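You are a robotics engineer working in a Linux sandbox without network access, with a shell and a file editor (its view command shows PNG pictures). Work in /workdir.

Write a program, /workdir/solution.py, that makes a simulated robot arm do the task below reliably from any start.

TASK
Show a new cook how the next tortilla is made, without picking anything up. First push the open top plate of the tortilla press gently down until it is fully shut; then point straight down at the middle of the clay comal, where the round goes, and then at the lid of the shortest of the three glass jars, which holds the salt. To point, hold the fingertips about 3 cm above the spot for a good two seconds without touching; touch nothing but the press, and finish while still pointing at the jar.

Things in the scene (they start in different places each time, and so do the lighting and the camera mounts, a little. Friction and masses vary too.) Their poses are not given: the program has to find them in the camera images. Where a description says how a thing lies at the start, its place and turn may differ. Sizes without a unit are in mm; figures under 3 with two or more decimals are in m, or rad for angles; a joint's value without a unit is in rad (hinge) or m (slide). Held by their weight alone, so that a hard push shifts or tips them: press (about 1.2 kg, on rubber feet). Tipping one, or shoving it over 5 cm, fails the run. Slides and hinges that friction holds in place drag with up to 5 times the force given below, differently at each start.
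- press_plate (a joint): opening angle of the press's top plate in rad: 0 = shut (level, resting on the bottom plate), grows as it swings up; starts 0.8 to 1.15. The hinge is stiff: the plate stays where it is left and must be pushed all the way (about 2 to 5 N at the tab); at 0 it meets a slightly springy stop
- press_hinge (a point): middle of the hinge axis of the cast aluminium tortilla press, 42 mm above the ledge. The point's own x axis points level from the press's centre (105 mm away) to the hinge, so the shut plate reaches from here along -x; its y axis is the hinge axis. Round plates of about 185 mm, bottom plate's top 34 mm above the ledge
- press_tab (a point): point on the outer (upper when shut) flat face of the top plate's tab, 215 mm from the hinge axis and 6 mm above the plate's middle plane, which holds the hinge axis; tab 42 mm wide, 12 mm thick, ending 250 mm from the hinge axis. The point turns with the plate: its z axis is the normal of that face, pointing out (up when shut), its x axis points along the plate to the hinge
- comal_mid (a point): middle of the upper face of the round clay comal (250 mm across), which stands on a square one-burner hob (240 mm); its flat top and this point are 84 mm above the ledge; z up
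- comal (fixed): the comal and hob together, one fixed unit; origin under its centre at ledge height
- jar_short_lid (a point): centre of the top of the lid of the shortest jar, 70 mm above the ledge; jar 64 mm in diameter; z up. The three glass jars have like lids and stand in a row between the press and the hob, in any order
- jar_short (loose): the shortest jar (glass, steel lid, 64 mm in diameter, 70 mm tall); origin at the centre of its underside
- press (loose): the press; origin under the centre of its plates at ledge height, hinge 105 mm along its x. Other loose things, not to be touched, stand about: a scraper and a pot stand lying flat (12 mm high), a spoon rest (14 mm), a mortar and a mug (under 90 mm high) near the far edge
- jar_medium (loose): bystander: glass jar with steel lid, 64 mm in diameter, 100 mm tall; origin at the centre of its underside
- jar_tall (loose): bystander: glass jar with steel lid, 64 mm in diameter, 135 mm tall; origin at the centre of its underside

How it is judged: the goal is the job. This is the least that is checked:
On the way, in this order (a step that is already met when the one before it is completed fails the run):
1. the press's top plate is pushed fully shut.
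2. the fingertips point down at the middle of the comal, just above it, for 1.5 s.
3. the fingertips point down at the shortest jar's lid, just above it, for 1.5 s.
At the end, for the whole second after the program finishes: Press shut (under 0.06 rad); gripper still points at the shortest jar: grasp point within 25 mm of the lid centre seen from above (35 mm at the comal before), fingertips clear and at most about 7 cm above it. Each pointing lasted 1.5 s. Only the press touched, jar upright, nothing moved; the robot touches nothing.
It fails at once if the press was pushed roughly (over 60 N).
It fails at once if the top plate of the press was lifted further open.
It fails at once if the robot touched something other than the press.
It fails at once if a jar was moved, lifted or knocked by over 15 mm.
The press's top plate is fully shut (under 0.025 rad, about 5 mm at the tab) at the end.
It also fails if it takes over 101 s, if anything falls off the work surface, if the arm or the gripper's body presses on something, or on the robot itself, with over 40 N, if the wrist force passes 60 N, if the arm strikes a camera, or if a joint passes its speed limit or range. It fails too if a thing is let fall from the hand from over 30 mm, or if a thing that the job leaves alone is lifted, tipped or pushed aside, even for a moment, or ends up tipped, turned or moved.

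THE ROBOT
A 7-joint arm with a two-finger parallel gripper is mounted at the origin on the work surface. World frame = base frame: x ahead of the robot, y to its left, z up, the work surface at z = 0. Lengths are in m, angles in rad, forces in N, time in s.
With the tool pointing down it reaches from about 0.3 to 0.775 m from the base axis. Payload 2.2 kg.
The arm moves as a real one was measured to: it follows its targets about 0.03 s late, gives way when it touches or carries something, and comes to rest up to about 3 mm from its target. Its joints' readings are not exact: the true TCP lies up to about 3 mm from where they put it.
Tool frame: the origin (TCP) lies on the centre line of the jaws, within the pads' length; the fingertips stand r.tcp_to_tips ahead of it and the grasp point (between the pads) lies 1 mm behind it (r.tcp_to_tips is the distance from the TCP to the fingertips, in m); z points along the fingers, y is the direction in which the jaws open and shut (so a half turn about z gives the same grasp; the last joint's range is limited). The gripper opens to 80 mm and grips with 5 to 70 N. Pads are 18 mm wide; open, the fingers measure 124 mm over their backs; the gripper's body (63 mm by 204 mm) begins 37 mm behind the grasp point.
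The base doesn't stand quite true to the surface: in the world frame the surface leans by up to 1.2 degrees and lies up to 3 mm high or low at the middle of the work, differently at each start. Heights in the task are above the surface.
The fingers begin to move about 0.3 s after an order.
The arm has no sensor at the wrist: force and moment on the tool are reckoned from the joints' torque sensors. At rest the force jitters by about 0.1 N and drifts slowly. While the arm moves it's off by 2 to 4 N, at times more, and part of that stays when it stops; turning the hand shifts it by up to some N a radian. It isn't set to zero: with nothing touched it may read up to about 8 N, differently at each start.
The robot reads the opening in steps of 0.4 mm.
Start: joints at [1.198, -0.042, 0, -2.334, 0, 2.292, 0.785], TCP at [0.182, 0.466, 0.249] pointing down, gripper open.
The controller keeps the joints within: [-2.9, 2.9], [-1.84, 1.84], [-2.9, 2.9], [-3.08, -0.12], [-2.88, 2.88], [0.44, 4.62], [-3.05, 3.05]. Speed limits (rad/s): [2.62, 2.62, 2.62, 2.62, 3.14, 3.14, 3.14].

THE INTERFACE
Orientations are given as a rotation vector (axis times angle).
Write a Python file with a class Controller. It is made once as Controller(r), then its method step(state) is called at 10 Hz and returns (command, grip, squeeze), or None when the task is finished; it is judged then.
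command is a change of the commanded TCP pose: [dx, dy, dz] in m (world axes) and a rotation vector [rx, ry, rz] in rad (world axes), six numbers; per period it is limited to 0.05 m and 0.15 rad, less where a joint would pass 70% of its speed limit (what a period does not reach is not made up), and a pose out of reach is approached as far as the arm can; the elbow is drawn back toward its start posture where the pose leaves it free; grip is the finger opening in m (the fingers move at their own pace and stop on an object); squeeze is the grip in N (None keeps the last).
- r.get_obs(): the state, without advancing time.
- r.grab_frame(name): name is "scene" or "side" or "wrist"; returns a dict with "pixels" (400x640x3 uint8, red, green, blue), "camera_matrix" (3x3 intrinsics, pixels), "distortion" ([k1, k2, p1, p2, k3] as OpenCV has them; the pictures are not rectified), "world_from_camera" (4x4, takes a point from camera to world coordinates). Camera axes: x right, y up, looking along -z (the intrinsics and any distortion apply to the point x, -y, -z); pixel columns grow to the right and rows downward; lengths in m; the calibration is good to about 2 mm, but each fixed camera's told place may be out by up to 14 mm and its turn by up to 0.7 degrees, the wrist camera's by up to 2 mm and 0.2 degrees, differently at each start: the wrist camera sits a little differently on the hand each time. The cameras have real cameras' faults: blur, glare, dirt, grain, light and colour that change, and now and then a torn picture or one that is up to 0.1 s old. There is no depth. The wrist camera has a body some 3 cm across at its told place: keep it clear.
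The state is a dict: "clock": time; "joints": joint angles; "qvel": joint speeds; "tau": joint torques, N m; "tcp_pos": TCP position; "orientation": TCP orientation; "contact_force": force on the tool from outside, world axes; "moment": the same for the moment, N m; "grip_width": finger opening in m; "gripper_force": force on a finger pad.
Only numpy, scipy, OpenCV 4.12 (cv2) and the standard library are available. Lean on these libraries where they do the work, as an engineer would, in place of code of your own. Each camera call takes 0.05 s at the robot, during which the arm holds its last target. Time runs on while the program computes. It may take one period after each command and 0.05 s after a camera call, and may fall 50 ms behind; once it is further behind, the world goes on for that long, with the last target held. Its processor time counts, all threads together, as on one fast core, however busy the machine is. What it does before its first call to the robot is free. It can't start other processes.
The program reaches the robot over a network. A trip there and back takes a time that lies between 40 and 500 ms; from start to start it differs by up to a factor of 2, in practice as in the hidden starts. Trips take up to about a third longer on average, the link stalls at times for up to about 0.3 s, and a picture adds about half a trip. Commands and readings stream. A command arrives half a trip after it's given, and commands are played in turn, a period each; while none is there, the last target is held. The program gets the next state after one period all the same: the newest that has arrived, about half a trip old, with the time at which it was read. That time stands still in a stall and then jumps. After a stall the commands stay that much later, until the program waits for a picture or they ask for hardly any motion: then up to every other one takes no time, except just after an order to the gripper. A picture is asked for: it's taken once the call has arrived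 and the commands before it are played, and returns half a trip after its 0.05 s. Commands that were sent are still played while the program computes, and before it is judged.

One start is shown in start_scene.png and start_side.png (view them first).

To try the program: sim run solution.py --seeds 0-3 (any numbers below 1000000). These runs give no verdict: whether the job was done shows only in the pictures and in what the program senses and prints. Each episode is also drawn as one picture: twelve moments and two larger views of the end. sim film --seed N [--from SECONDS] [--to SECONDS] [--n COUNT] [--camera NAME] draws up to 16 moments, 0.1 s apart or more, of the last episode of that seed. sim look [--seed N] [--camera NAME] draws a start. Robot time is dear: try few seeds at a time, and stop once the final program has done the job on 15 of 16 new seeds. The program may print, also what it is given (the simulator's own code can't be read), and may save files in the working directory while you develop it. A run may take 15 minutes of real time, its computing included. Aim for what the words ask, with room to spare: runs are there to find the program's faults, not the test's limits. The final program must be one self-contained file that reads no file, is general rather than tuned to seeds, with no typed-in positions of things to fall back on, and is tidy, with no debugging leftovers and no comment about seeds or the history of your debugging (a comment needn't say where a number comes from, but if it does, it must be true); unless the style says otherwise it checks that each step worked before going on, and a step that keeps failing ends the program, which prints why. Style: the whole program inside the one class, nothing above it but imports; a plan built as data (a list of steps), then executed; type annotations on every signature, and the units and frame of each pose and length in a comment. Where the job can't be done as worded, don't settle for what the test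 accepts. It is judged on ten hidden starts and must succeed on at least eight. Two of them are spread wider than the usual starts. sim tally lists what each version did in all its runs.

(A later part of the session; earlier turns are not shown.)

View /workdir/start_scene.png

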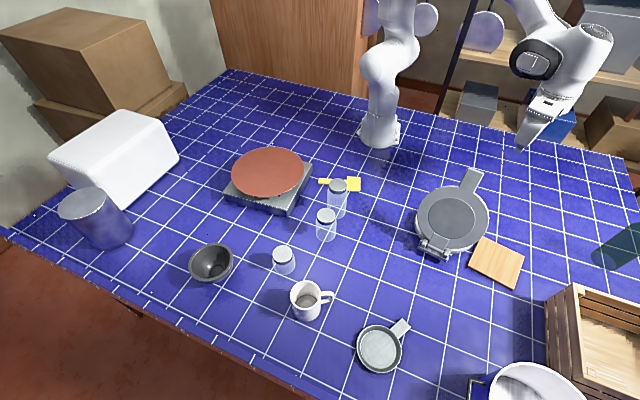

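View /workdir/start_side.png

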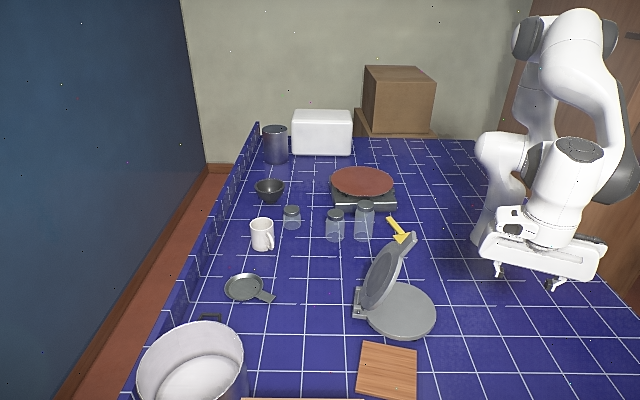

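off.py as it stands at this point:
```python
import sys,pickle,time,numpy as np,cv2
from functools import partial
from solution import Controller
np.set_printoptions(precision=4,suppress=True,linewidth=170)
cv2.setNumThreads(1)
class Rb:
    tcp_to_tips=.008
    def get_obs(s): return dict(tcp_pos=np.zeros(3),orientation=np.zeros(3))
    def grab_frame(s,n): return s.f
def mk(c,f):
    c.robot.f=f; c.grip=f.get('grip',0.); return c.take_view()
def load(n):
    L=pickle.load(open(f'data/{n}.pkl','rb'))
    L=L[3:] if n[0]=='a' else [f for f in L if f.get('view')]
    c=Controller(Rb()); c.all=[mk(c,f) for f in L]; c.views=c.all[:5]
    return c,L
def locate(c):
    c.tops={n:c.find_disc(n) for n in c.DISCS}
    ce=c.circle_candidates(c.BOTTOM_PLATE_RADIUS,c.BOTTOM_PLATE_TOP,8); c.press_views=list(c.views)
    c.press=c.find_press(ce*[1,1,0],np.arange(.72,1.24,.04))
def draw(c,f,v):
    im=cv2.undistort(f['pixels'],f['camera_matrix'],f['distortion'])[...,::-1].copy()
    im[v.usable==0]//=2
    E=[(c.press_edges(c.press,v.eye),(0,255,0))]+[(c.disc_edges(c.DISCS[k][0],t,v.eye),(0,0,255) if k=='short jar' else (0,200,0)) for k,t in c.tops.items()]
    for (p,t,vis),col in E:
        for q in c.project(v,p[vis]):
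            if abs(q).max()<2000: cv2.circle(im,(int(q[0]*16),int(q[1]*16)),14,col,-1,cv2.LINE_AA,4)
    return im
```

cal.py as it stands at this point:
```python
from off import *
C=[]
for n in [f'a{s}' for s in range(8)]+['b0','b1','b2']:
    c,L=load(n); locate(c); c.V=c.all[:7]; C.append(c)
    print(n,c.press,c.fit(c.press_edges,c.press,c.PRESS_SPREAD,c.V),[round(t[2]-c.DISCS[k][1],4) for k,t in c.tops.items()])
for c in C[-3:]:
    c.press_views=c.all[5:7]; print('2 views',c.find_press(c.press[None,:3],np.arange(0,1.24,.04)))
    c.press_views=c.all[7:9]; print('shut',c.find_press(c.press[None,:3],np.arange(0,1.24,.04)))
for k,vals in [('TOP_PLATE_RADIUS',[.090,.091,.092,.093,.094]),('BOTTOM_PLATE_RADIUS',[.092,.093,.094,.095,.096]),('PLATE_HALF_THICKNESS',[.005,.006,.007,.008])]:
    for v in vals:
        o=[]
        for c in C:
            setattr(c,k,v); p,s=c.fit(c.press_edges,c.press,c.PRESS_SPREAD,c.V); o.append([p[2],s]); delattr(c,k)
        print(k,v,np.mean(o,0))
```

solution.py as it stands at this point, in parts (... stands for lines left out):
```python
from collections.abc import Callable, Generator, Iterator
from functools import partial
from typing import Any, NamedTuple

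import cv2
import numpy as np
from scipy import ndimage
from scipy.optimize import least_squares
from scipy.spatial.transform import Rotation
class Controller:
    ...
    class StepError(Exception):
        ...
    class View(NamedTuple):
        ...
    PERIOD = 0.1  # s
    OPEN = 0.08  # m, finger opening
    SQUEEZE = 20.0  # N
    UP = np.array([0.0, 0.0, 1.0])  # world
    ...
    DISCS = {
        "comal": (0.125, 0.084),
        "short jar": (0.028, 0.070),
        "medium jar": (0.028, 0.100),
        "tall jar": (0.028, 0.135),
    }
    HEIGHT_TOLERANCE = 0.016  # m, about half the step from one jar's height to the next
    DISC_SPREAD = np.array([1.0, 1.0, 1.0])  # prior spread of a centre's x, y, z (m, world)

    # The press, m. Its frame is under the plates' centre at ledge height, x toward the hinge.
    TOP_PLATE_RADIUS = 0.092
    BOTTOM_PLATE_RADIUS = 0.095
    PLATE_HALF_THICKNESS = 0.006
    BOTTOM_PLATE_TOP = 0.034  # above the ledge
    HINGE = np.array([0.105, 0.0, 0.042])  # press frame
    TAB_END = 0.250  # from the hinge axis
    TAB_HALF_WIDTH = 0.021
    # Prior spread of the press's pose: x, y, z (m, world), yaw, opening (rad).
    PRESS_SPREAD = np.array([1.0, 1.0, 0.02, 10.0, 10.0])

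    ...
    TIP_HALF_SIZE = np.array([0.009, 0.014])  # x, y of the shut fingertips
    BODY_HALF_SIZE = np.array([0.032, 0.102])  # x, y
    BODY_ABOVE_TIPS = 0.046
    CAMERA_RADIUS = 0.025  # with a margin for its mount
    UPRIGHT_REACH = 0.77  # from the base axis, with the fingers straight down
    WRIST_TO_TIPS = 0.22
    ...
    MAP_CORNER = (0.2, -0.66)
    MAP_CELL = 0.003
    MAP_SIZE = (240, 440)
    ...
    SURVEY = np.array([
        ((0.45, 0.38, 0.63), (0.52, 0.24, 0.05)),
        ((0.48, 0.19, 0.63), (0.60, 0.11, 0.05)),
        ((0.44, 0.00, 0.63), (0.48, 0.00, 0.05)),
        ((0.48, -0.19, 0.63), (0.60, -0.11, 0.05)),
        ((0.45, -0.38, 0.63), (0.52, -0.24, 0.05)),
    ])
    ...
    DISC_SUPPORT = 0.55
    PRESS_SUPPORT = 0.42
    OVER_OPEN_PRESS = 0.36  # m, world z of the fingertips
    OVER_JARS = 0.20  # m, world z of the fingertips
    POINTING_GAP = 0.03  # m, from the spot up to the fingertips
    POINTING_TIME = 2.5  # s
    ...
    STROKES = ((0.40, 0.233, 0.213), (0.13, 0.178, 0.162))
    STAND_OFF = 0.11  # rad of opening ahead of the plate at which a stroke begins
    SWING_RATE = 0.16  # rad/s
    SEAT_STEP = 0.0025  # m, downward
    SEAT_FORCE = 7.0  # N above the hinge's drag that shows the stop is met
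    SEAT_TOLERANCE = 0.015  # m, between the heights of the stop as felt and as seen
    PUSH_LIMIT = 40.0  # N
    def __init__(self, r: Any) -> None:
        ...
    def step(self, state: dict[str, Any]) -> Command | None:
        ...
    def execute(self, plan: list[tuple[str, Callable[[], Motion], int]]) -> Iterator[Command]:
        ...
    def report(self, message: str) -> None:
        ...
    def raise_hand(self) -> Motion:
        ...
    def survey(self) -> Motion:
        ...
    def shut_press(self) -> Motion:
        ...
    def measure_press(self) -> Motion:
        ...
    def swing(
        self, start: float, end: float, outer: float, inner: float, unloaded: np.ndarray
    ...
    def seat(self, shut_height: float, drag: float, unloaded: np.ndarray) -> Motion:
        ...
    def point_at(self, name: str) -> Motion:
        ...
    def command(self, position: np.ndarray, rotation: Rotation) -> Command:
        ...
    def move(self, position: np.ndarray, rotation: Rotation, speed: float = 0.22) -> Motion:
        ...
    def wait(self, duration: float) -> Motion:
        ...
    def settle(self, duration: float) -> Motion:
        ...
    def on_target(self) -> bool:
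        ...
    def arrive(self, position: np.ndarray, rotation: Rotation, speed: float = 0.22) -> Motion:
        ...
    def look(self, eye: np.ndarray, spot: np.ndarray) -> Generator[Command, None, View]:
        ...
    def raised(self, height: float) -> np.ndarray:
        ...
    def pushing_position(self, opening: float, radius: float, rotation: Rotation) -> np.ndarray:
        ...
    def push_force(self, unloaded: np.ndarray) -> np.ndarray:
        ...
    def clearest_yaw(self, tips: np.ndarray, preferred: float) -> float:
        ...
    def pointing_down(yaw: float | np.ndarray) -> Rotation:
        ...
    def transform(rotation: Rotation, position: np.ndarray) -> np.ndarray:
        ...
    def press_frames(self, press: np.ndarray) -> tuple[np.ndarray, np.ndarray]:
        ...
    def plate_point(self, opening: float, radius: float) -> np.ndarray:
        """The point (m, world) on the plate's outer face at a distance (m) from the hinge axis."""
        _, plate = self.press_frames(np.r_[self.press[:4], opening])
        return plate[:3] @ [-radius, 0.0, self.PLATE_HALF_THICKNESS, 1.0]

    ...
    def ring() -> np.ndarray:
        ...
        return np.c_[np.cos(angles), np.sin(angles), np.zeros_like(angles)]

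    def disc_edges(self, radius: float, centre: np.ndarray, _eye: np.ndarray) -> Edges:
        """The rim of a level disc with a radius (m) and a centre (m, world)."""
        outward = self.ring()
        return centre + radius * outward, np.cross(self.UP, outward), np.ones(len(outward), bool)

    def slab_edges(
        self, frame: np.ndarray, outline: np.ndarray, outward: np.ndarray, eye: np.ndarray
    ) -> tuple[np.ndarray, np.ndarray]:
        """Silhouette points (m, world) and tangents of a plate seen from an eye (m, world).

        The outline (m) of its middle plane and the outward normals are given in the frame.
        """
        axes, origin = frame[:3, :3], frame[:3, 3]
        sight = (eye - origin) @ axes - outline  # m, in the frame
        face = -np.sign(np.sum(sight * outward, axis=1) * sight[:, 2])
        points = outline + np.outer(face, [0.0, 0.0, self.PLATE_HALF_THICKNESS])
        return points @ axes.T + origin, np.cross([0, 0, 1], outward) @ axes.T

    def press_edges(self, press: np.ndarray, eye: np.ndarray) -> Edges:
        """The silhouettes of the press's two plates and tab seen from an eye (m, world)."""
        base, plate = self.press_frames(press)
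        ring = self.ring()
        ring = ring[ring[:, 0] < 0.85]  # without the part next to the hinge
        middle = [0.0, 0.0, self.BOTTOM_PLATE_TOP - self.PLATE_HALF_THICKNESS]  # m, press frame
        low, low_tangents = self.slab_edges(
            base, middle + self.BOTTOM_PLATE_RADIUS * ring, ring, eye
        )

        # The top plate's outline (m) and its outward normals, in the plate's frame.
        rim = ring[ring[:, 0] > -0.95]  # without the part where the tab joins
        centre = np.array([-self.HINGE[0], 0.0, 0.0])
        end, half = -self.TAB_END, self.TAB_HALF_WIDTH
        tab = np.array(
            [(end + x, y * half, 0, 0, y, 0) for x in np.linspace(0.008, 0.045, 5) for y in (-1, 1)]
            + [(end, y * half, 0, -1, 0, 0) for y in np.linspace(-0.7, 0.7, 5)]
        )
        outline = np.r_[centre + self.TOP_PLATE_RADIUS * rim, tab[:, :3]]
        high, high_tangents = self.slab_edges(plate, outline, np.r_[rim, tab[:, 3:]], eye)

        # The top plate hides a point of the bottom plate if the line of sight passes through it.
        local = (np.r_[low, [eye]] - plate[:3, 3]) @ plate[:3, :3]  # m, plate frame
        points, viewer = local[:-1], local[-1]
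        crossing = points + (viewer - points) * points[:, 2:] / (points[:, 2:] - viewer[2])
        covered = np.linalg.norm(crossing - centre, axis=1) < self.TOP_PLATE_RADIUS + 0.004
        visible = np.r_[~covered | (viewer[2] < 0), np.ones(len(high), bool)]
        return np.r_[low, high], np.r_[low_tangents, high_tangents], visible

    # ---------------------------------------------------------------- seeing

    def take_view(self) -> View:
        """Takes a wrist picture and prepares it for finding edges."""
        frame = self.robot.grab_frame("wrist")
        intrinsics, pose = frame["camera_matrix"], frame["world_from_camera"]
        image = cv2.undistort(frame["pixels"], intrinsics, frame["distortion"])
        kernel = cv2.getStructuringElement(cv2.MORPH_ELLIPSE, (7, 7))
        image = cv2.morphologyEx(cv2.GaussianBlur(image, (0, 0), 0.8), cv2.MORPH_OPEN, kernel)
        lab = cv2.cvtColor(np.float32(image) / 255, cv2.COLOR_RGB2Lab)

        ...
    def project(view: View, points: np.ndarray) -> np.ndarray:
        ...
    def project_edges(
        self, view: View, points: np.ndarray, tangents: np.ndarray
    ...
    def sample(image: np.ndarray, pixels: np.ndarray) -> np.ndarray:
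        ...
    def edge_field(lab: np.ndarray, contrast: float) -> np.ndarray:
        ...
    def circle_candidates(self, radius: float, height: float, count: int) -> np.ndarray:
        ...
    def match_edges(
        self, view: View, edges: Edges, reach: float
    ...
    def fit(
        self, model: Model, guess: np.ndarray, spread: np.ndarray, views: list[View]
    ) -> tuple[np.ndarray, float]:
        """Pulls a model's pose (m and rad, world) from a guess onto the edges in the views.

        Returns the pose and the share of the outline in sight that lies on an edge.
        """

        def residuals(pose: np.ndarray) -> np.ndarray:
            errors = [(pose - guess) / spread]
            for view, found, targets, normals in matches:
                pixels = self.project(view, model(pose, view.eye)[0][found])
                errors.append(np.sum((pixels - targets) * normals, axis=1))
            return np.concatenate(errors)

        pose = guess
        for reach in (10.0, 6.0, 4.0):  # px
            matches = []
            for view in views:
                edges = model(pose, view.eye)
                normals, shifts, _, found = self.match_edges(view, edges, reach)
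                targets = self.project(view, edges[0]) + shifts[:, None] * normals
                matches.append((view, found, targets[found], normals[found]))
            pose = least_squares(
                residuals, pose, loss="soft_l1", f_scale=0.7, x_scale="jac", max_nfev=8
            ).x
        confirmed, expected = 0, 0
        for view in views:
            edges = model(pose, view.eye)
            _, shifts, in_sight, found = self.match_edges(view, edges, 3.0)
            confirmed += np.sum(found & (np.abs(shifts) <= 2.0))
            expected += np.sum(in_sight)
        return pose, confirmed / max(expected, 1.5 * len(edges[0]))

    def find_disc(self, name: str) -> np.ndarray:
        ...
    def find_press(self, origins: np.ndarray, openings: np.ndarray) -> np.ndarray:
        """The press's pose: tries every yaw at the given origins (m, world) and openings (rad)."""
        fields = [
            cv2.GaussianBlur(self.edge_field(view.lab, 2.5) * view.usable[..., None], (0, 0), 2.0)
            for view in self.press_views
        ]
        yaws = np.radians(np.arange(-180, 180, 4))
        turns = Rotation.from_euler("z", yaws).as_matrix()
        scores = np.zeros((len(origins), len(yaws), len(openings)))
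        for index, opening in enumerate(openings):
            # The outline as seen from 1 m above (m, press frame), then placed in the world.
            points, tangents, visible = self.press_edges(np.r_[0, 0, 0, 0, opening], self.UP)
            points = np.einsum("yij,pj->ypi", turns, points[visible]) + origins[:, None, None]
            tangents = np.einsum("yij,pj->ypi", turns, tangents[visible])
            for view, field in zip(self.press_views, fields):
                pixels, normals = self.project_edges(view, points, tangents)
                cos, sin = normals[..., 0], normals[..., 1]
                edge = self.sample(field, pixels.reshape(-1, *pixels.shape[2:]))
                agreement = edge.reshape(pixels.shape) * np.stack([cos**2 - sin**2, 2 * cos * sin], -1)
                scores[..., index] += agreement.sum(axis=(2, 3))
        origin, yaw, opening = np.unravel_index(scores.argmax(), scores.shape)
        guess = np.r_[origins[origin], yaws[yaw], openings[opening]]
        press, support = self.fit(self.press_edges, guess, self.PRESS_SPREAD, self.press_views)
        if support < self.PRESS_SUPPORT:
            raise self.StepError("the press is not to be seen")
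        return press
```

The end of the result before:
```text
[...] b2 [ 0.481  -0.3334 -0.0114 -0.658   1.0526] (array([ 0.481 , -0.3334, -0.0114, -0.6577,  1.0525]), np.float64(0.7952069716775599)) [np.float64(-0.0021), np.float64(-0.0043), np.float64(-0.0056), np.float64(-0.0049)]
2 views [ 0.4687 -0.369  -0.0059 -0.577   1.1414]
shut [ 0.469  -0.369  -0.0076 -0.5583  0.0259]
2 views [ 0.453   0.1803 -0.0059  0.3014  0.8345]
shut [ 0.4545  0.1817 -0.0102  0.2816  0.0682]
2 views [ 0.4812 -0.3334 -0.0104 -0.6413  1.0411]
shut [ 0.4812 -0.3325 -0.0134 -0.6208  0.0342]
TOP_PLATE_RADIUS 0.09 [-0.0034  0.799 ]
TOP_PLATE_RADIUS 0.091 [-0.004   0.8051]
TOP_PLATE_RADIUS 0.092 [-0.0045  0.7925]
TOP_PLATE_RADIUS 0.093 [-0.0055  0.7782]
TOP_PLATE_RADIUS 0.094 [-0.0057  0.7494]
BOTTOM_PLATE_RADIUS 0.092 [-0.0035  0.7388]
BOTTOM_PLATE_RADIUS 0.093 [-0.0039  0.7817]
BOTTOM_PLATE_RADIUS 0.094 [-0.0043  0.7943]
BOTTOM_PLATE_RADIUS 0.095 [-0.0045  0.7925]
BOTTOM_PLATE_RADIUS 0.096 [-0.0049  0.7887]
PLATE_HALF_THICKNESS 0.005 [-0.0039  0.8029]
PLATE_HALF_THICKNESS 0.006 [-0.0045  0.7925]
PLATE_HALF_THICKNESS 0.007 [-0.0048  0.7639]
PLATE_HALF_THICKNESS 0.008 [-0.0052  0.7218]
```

```bash
cd /workdir; sed -i 's/TOP_PLATE_RADIUS = 0.092/TOP_PLATE_RADIUS = 0.091/; s/BOTTOM_PLATE_RADIUS = 0.095/BOTTOM_PLATE_RADIUS = 0.0945/' solution.py; cat > cal.py <<'EOF'
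from off import *
ims=[]
for n in ['a0','a1','a6','a7','b0','b1']:
    c,L=load(n); locate(c); V=c.all[:7]; print(n,c.press)
    res=[]
    for dy in (-.12,-.06,0,.06,.12):
        p,s=c.fit(c.press_edges,c.press+[0,0,0,dy,0],c.PRESS_SPREAD,V);p2,s2=c.fit(c.press_edges,p,c.PRESS_SPREAD,V); print('  ',p,round(s,2),p2,round(s2,2))
    if n in('a0','a6','b1'):
      row=[]
      for f,v in zip(L[:5],V):
        q=c.project(v,c.press[:3]+[0,0,.1]); im=draw(c,f,v); row.append(cv2.resize(cv2.getRectSubPix(im,(200,200),tuple(q)),None,fx=2,fy=2))
      ims.append(np.hstack(row))
cv2.imwrite('m.png',np.vstack(ims))
EOF
OMP_NUM_THREADS=1 python3 cal.py
```

View /workdir/m.png

```text
a0 [ 0.4694 -0.3667 -0.0021 -0.6261  1.1922]
   [ 0.4693 -0.3682 -0.0053 -0.6456  1.1889] 0.76 [ 0.4693 -0.3682 -0.0053 -0.6452  1.1889] 0.76
   [ 0.4693 -0.3681 -0.005  -0.6411  1.1897] 0.76 [ 0.4693 -0.3681 -0.005  -0.6411  1.1897] 0.76
   [ 0.4694 -0.3667 -0.0021 -0.6261  1.1922] 0.73 [ 0.4694 -0.3667 -0.0021 -0.6261  1.1922] 0.73
   [ 0.4688 -0.369  -0.0067 -0.5483  1.187 ] 0.77 [ 0.4688 -0.369  -0.007  -0.5469  1.1836] 0.79
   [ 0.4688 -0.3689 -0.0066 -0.5484  1.186 ] 0.77 [ 0.4688 -0.3691 -0.007  -0.5475  1.1841] 0.78
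a1 [ 0.4544  0.1815 -0.0015  0.3569  0.8321]
   [ 0.4537  0.1812 -0.0029  0.3084  0.8322] 0.83 [ 0.4539  0.1816 -0.0034  0.317   0.832 ] 0.82
   [ 0.4538  0.1816 -0.0027  0.331   0.8329] 0.8 [ 0.4543  0.1815 -0.0014  0.3592  0.8327] 0.77
   [ 0.4543  0.1815 -0.0014  0.3569  0.8312] 0.79 [ 0.4544  0.1814 -0.0013  0.3601  0.8322] 0.75
   [ 0.4544  0.1814 -0.0013  0.3617  0.8324] 0.76 [ 0.4543  0.1814 -0.0014  0.3595  0.8324] 0.77
   [ 0.4544  0.1814 -0.001   0.3636  0.8319] 0.77 [ 0.4543  0.1815 -0.0014  0.3596  0.8318] 0.77
a6 [ 0.4568 -0.2742  0.0008  0.2407  0.8641]
   [ 0.457  -0.2742 -0.0002  0.1507  0.8971] 0.81 [ 0.457  -0.2742 -0.0002  0.1508  0.8969] 0.81
   [ 0.4569 -0.2742 -0.0004  0.1509  0.8981] 0.81 [ 0.457  -0.2742 -0.0002  0.151   0.8973] 0.81
   [ 0.4568 -0.2743  0.0006  0.2395  0.8647] 0.82 [ 0.4567 -0.2743  0.0005  0.2401  0.8652] 0.82
   [ 0.4568 -0.2742  0.0006  0.2404  0.8652] 0.82 [ 0.4567 -0.2742  0.0006  0.2392  0.8654] 0.83
   [ 0.4568 -0.2743  0.0006  0.2401  0.8647] 0.82 [ 0.4568 -0.2742  0.0006  0.2392  0.865 ] 0.82
a7 [ 0.5277  0.1715 -0.0012 -0.4413  0.9703]
   [ 0.5277  0.1716 -0.0012 -0.4407  0.9706] 0.77 [ 0.5277  0.1716 -0.0012 -0.4415  0.9707] 0.78
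   [ 0.5277  0.1715 -0.0013 -0.4415  0.9704] 0.77 [ 0.5277  0.1715 -0.0013 -0.4407  0.9705] 0.77
   [ 0.5277  0.1715 -0.0012 -0.4413  0.9702] 0.77 [ 0.5277  0.1716 -0.0011 -0.4408  0.9708] 0.78
   [ 0.5276  0.1715 -0.0011 -0.441   0.9707] 0.77 [ 0.5277  0.1715 -0.0012 -0.4417  0.9708] 0.78
   [ 0.5277  0.1715 -0.0011 -0.4406  0.9704] 0.77 [ 0.5277  0.1715 -0.0012 -0.4413  0.9708] 0.77
b0 [ 0.4689 -0.3691 -0.007  -0.5988  1.1911]
   [ 0.4688 -0.3683 -0.0055 -0.6617  1.1879] 0.67 [ 0.4688 -0.3683 -0.0055 -0.6616  1.1879] 0.67
   [ 0.4688 -0.3689 -0.007  -0.6517  1.1904] 0.67 [ 0.4688 -0.3689 -0.007  -0.6516  1.1904] 0.68
   [ 0.4688 -0.3684 -0.0055 -0.6214  1.1892] 0.72 [ 0.4688 -0.3684 -0.0054 -0.6236  1.1891] 0.73
   [ 0.4684 -0.3685 -0.0064 -0.5693  1.1897] 0.71 [ 0.4687 -0.3685 -0.0056 -0.6152  1.1896] 0.73
   [ 0.4684 -0.3683 -0.0062 -0.5553  1.188 ] 0.71 [ 0.4686 -0.3685 -0.0059 -0.6059  1.1905] 0.71
b1 [ 0.4528  0.1804 -0.0027  0.334   0.8768]
   [ 0.4524  0.1803 -0.0053  0.3005  0.8745] 0.8 [ 0.4524  0.1802 -0.0047  0.3101  0.8769] 0.8
   [ 0.4524  0.1802 -0.0049  0.3093  0.8773] 0.8 [ 0.4524  0.1802 -0.0049  0.3113  0.8776] 0.8
   [ 0.4525  0.1802 -0.0043  0.3154  0.875 ] 0.78 [ 0.4524  0.1802 -0.0048  0.3128  0.8769] 0.8
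   [ 0.4525  0.1803 -0.0038  0.3236  0.8748] 0.78 [ 0.4525  0.1802 -0.0045  0.3162  0.8758] 0.79
   [ 0.4524  0.1803 -0.0033  0.3339  0.8735] 0.78 [ 0.4524  0.1802 -0.0042  0.3167  0.876 ] 0.78
```

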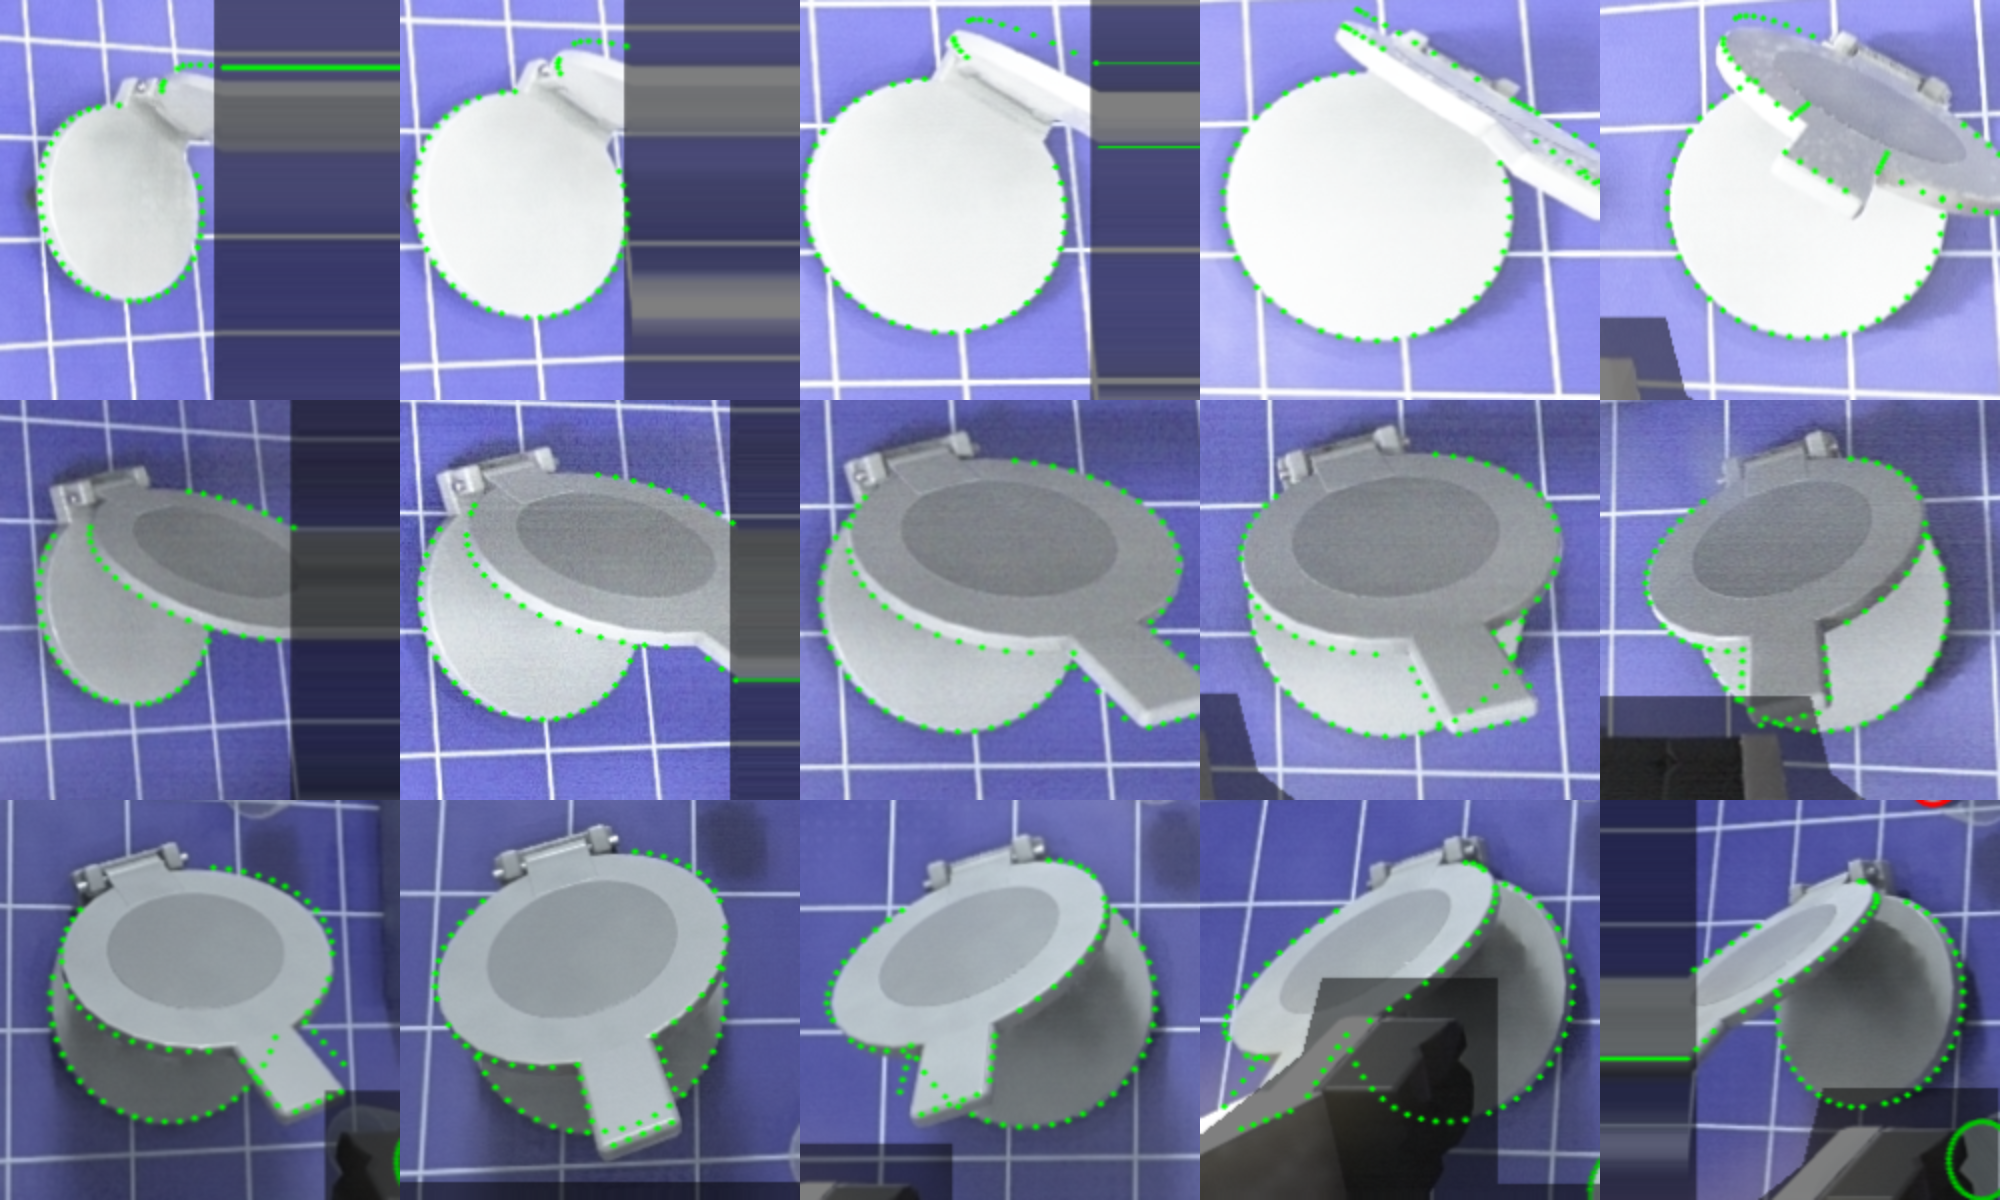

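```bash
cd /workdir; python3 - <<'EOF'
s=open('solution.py').read()
a=s.index('    def slab_edges('); b=s.index('    # ---------------------------------------------------------------- seeing')
s=s[:a]+'''    def slab_edges(
        self, frame: np.ndarray, outline: np.ndarray, outward: np.ndarray, eye: np.ndarray
    ) -> Edges:
        """The edges of both faces of a plate, seen from an eye (m, world).

        The outline (m) of its middle plane and the outward normals are given in the frame.
        """
        axes, origin = frame[:3, :3], frame[:3, 3]
        faces = np.repeat([1.0, -1.0], len(outline))
        outward = np.tile(outward, (2, 1))
        points = np.tile(outline, (2, 1)) + np.outer(faces, [0, 0, self.PLATE_HALF_THICKNESS])
        sight = (eye - origin) @ axes - points  # m, in the frame
        visible = (faces * sight[:, 2] > 0) | (np.sum(sight * outward, axis=1) > 0)
        return points @ axes.T + origin, np.cross([0, 0, 1], outward) @ axes.T, visible

    def press_edges(self, press: np.ndarray, eye: np.ndarray) -> Edges:
        """The edges of the press's two plates and tab, seen from an eye (m, world)."""
        base, plate = self.press_frames(press)
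        ring = self.ring()
        rim = ring[ring[:, 0] < 0.85]  # without the part next to the hinge
        middle = [0.0, 0.0, self.BOTTOM_PLATE_TOP - self.PLATE_HALF_THICKNESS]  # m, press frame
        low = self.slab_edges(base, middle + self.BOTTOM_PLATE_RADIUS * rim, rim, eye)

        # The top plate's outline (m) and its outward normals, in the plate's frame.
        rim = rim[rim[:, 0] > -0.95]  # without the part where the tab joins
        centre = np.array([-self.HINGE[0], 0.0, 0.0])
        end, half = -self.TAB_END, self.TAB_HALF_WIDTH
        tab = np.array(
            [(end + x, y * half, 0, 0, y, 0) for x in np.linspace(0.008, 0.045, 5) for y in (-1, 1)]
            + [(end, y * half, 0, -1, 0, 0) for y in np.linspace(-0.7, 0.7, 5)]
        )
        outline = np.r_[centre + self.TOP_PLATE_RADIUS * rim, tab[:, :3]]
        high = self.slab_edges(plate, outline, np.r_[rim, tab[:, 3:]], eye)

        axes, origin = plate[:3, :3], plate[:3, 3]
        viewer = (eye - origin) @ axes  # m, plate frame
        circle = centre + [0, 0, self.PLATE_HALF_THICKNESS] + self.INLAY_RADIUS * ring
        facing = np.full(len(ring), viewer[2] > 0.2 * np.linalg.norm(viewer))
        inlay = circle @ axes.T + origin, np.cross([0, 0, 1], ring) @ axes.T, facing

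        # The top plate hides a point of the bottom plate if the line of sight passes through it.
        points = (low[0] - origin) @ axes  # m, plate frame
        crossing = points + (viewer - points) * points[:, 2:] / (points[:, 2:] - viewer[2])
        covered = np.linalg.norm(crossing - centre, axis=1) < self.TOP_PLATE_RADIUS + 0.004
        low = low[0], low[1], low[2] & (~covered | (viewer[2] < 0))
        return tuple(np.concatenate(parts) for parts in zip(low, high, inlay))

'''+s[b:]
s=s.replace("    PLATE_HALF_THICKNESS = 0.006\n","    INLAY_RADIUS = 0.060  # the darker circle on the top plate's outer face\n    PLATE_HALF_THICKNESS = 0.006\n")
s=s.replace('''        press, support = self.fit(self.press_edges, guess, self.PRESS_SPREAD, self.press_views)
''','''        # A plate's two close edges can trap a fit, so it is started at three yaws.
        fits = [
            self.fit(self.press_edges, guess + [0, 0, 0, turn, 0], self.PRESS_SPREAD, self.press_views)
            for turn in (-0.06, 0.0, 0.06)
        ]
        press, support = max(fits, key=itemgetter(1))
''').replace("from typing","from operator import itemgetter\nfrom typing")
s=s.replace("max(expected, 1.5 * len(edges[0]))","max(expected, 1.2 * np.sum(edges[2]))")
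open('solution.py','w').write(s)
EOF
cat > cal.py <<'EOF'
from off import *
ims=[];C=[]
for n in [f'a{s}' for s in range(8)]+['b0','b1','b2']:
    c,L=load(n); t=time.process_time(); locate(c); V=c.V=c.all[:7]; print(n,c.press,time.process_time()-t);C.append(c)
    R=[c.fit(c.press_edges,c.press+[0,0,0,dy,0],c.PRESS_SPREAD,V) for dy in (-.12,-.06,0,.06,.12)]
    print('    ',[(round(float(p[3]),3),round(float(p[4]),3),round(float(s),2)) for p,s in R])
    if n in('a0','a6','b1','a3'):
      row=[]
      for f,v in zip(L[:5],V):
        q=c.project(v,c.press[:3]+[0,0,.1]); im=draw(c,f,v); row.append(cv2.resize(cv2.getRectSubPix(im,(200,200),tuple(q)),None,fx=2,fy=2))
      ims.append(np.hstack(row))
cv2.imwrite('m.png',np.vstack(ims))
for c in C[-3:]:
    p0=c.press
    c.press_views=c.all[5:7]; print('2 views',c.find_press(p0[None,:3],np.arange(0,1.24,.04)))
    c.press_views=c.all[7:9]; print('shut',c.find_press(p0[None,:3],np.arange(0,1.24,.04)))
for k,vals in [('TOP_PLATE_RADIUS',[.090,.091,.092,.093]),('BOTTOM_PLATE_RADIUS',[.093,.094,.095,.096]),('PLATE_HALF_THICKNESS',[.005,.006,.007]),('INLAY_RADIUS',[.058,.059,.06,.061,.062])]:
    for v in vals:
        o=[]
        for c in C:
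            setattr(c,k,v); p,s=c.fit(c.press_edges,c.press,c.PRESS_SPREAD,c.V); o.append([p[2],s]); delattr(c,k)
        print(k,v,np.mean(o,0))
EOF
OMP_NUM_THREADS=1 python3 cal.py
```

View /workdir/m.png

```text
a0 [ 0.4694 -0.3676 -0.0052 -0.637   1.1929] 1.868221437
     [(-0.656, 1.19, 0.67), (-0.649, 1.191, 0.68), (-0.636, 1.193, 0.67), (-0.593, 1.195, 0.65), (-0.583, 1.195, 0.64)]
a1 [ 0.4539  0.1811 -0.0021  0.3041  0.8193] 1.7896691859999998
     [(0.305, 0.819, 0.86), (0.305, 0.819, 0.87), (0.305, 0.82, 0.86), (0.305, 0.819, 0.87), (0.305, 0.82, 0.87)]
a2 [ 0.4809 -0.3333 -0.0104 -0.6436  1.0425] 1.8655674649999998
     [(-0.644, 1.042, 0.73), (-0.644, 1.043, 0.74), (-0.643, 1.043, 0.74), (-0.644, 1.043, 0.74), (-0.644, 1.043, 0.73)]
a3 [ 0.4022  0.2965 -0.0049  0.0461  0.8207] 1.9950920649999997
     [(0.044, 0.823, 0.9), (0.045, 0.822, 0.9), (0.044, 0.823, 0.9), (0.044, 0.821, 0.9), (0.047, 0.821, 0.89)]
a4 [ 0.5694 -0.1696 -0.0014 -0.2982  1.0049] 2.054778578999999
     [(-0.298, 1.005, 0.83), (-0.298, 1.005, 0.82), (-0.299, 1.005, 0.83), (-0.298, 1.005, 0.82), (-0.299, 1.005, 0.83)]
a5 [ 0.5222  0.1506 -0.0025 -0.1667  1.1548] 1.9583113430000019
     [(-0.167, 1.155, 0.8), (-0.166, 1.154, 0.8), (-0.166, 1.155, 0.8), (-0.166, 1.154, 0.8), (-0.165, 1.155, 0.8)]
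a6 [ 0.4569 -0.275  -0.0002  0.2308  0.868 ] 1.810767503000001
     [(0.229, 0.867, 0.83), (0.228, 0.867, 0.83), (0.23, 0.868, 0.83), (0.23, 0.867, 0.83), (0.23, 0.867, 0.83)]
a7 [ 0.5279  0.1712 -0.0016 -0.4477  0.9697] 1.9602624869999978
     [(-0.448, 0.969, 0.76), (-0.448, 0.97, 0.76), (-0.448, 0.97, 0.76), (-0.447, 0.97, 0.76), (-0.448, 0.97, 0.76)]
b0 [ 0.4693 -0.3689 -0.006  -0.5843  1.1401] 1.9489413189999993
     [(-0.585, 1.139, 0.77), (-0.584, 1.139, 0.77), (-0.584, 1.139, 0.78), (-0.583, 1.139, 0.77), (-0.583, 1.139, 0.78)]
b1 [ 0.4535  0.181  -0.002   0.3059  0.8206] 1.8206386519999995
     [(0.305, 0.821, 0.87), (0.306, 0.82, 0.87), (0.305, 0.821, 0.87), (0.305, 0.821, 0.86), (0.306, 0.821, 0.87)]
b2 [ 0.4808 -0.333  -0.0104 -0.6459  1.043 ] 1.9435689530000033
     [(-0.647, 1.042, 0.69), (-0.647, 1.041, 0.7), (-0.646, 1.041, 0.69), (-0.646, 1.041, 0.7), (-0.647, 1.041, 0.69)]
2 views [ 0.4684 -0.3691 -0.005  -0.5812  1.1387]
shut [ 0.4684 -0.3687 -0.0057 -0.5611  0.0181]
2 views [ 0.4537  0.18   -0.0036  0.3073  0.8209]
shut [ 0.4527  0.1806 -0.0045  0.1948  0.0293]
2 views [ 0.4808 -0.3333 -0.01   -0.6433  1.0396]
shut [ 0.4807 -0.3322 -0.0108 -0.6209  0.0221]
TOP_PLATE_RADIUS 0.09 [-0.004   0.7899]
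TOP_PLATE_RADIUS 0.091 [-0.0043  0.795 ]
TOP_PLATE_RADIUS 0.092 [-0.0046  0.7967]
TOP_PLATE_RADIUS 0.093 [-0.005   0.7862]
BOTTOM_PLATE_RADIUS 0.093 [-0.0037  0.7727]
BOTTOM_PLATE_RADIUS 0.094 [-0.0041  0.7922]
BOTTOM_PLATE_RADIUS 0.095 [-0.0044  0.7963]
BOTTOM_PLATE_RADIUS 0.096 [-0.0048  0.7976]
PLATE_HALF_THICKNESS 0.005 [-0.004   0.7984]
PLATE_HALF_THICKNESS 0.006 [-0.0043  0.795 ]
PLATE_HALF_THICKNESS 0.007 [-0.0045  0.7714]
INLAY_RADIUS 0.058 [-0.0037  0.782 ]
INLAY_RADIUS 0.059 [-0.004   0.7907]
INLAY_RADIUS 0.06 [-0.0043  0.795 ]
INLAY_RADIUS 0.061 [-0.0045  0.7922]
INLAY_RADIUS 0.062 [-0.0046  0.7844]
```

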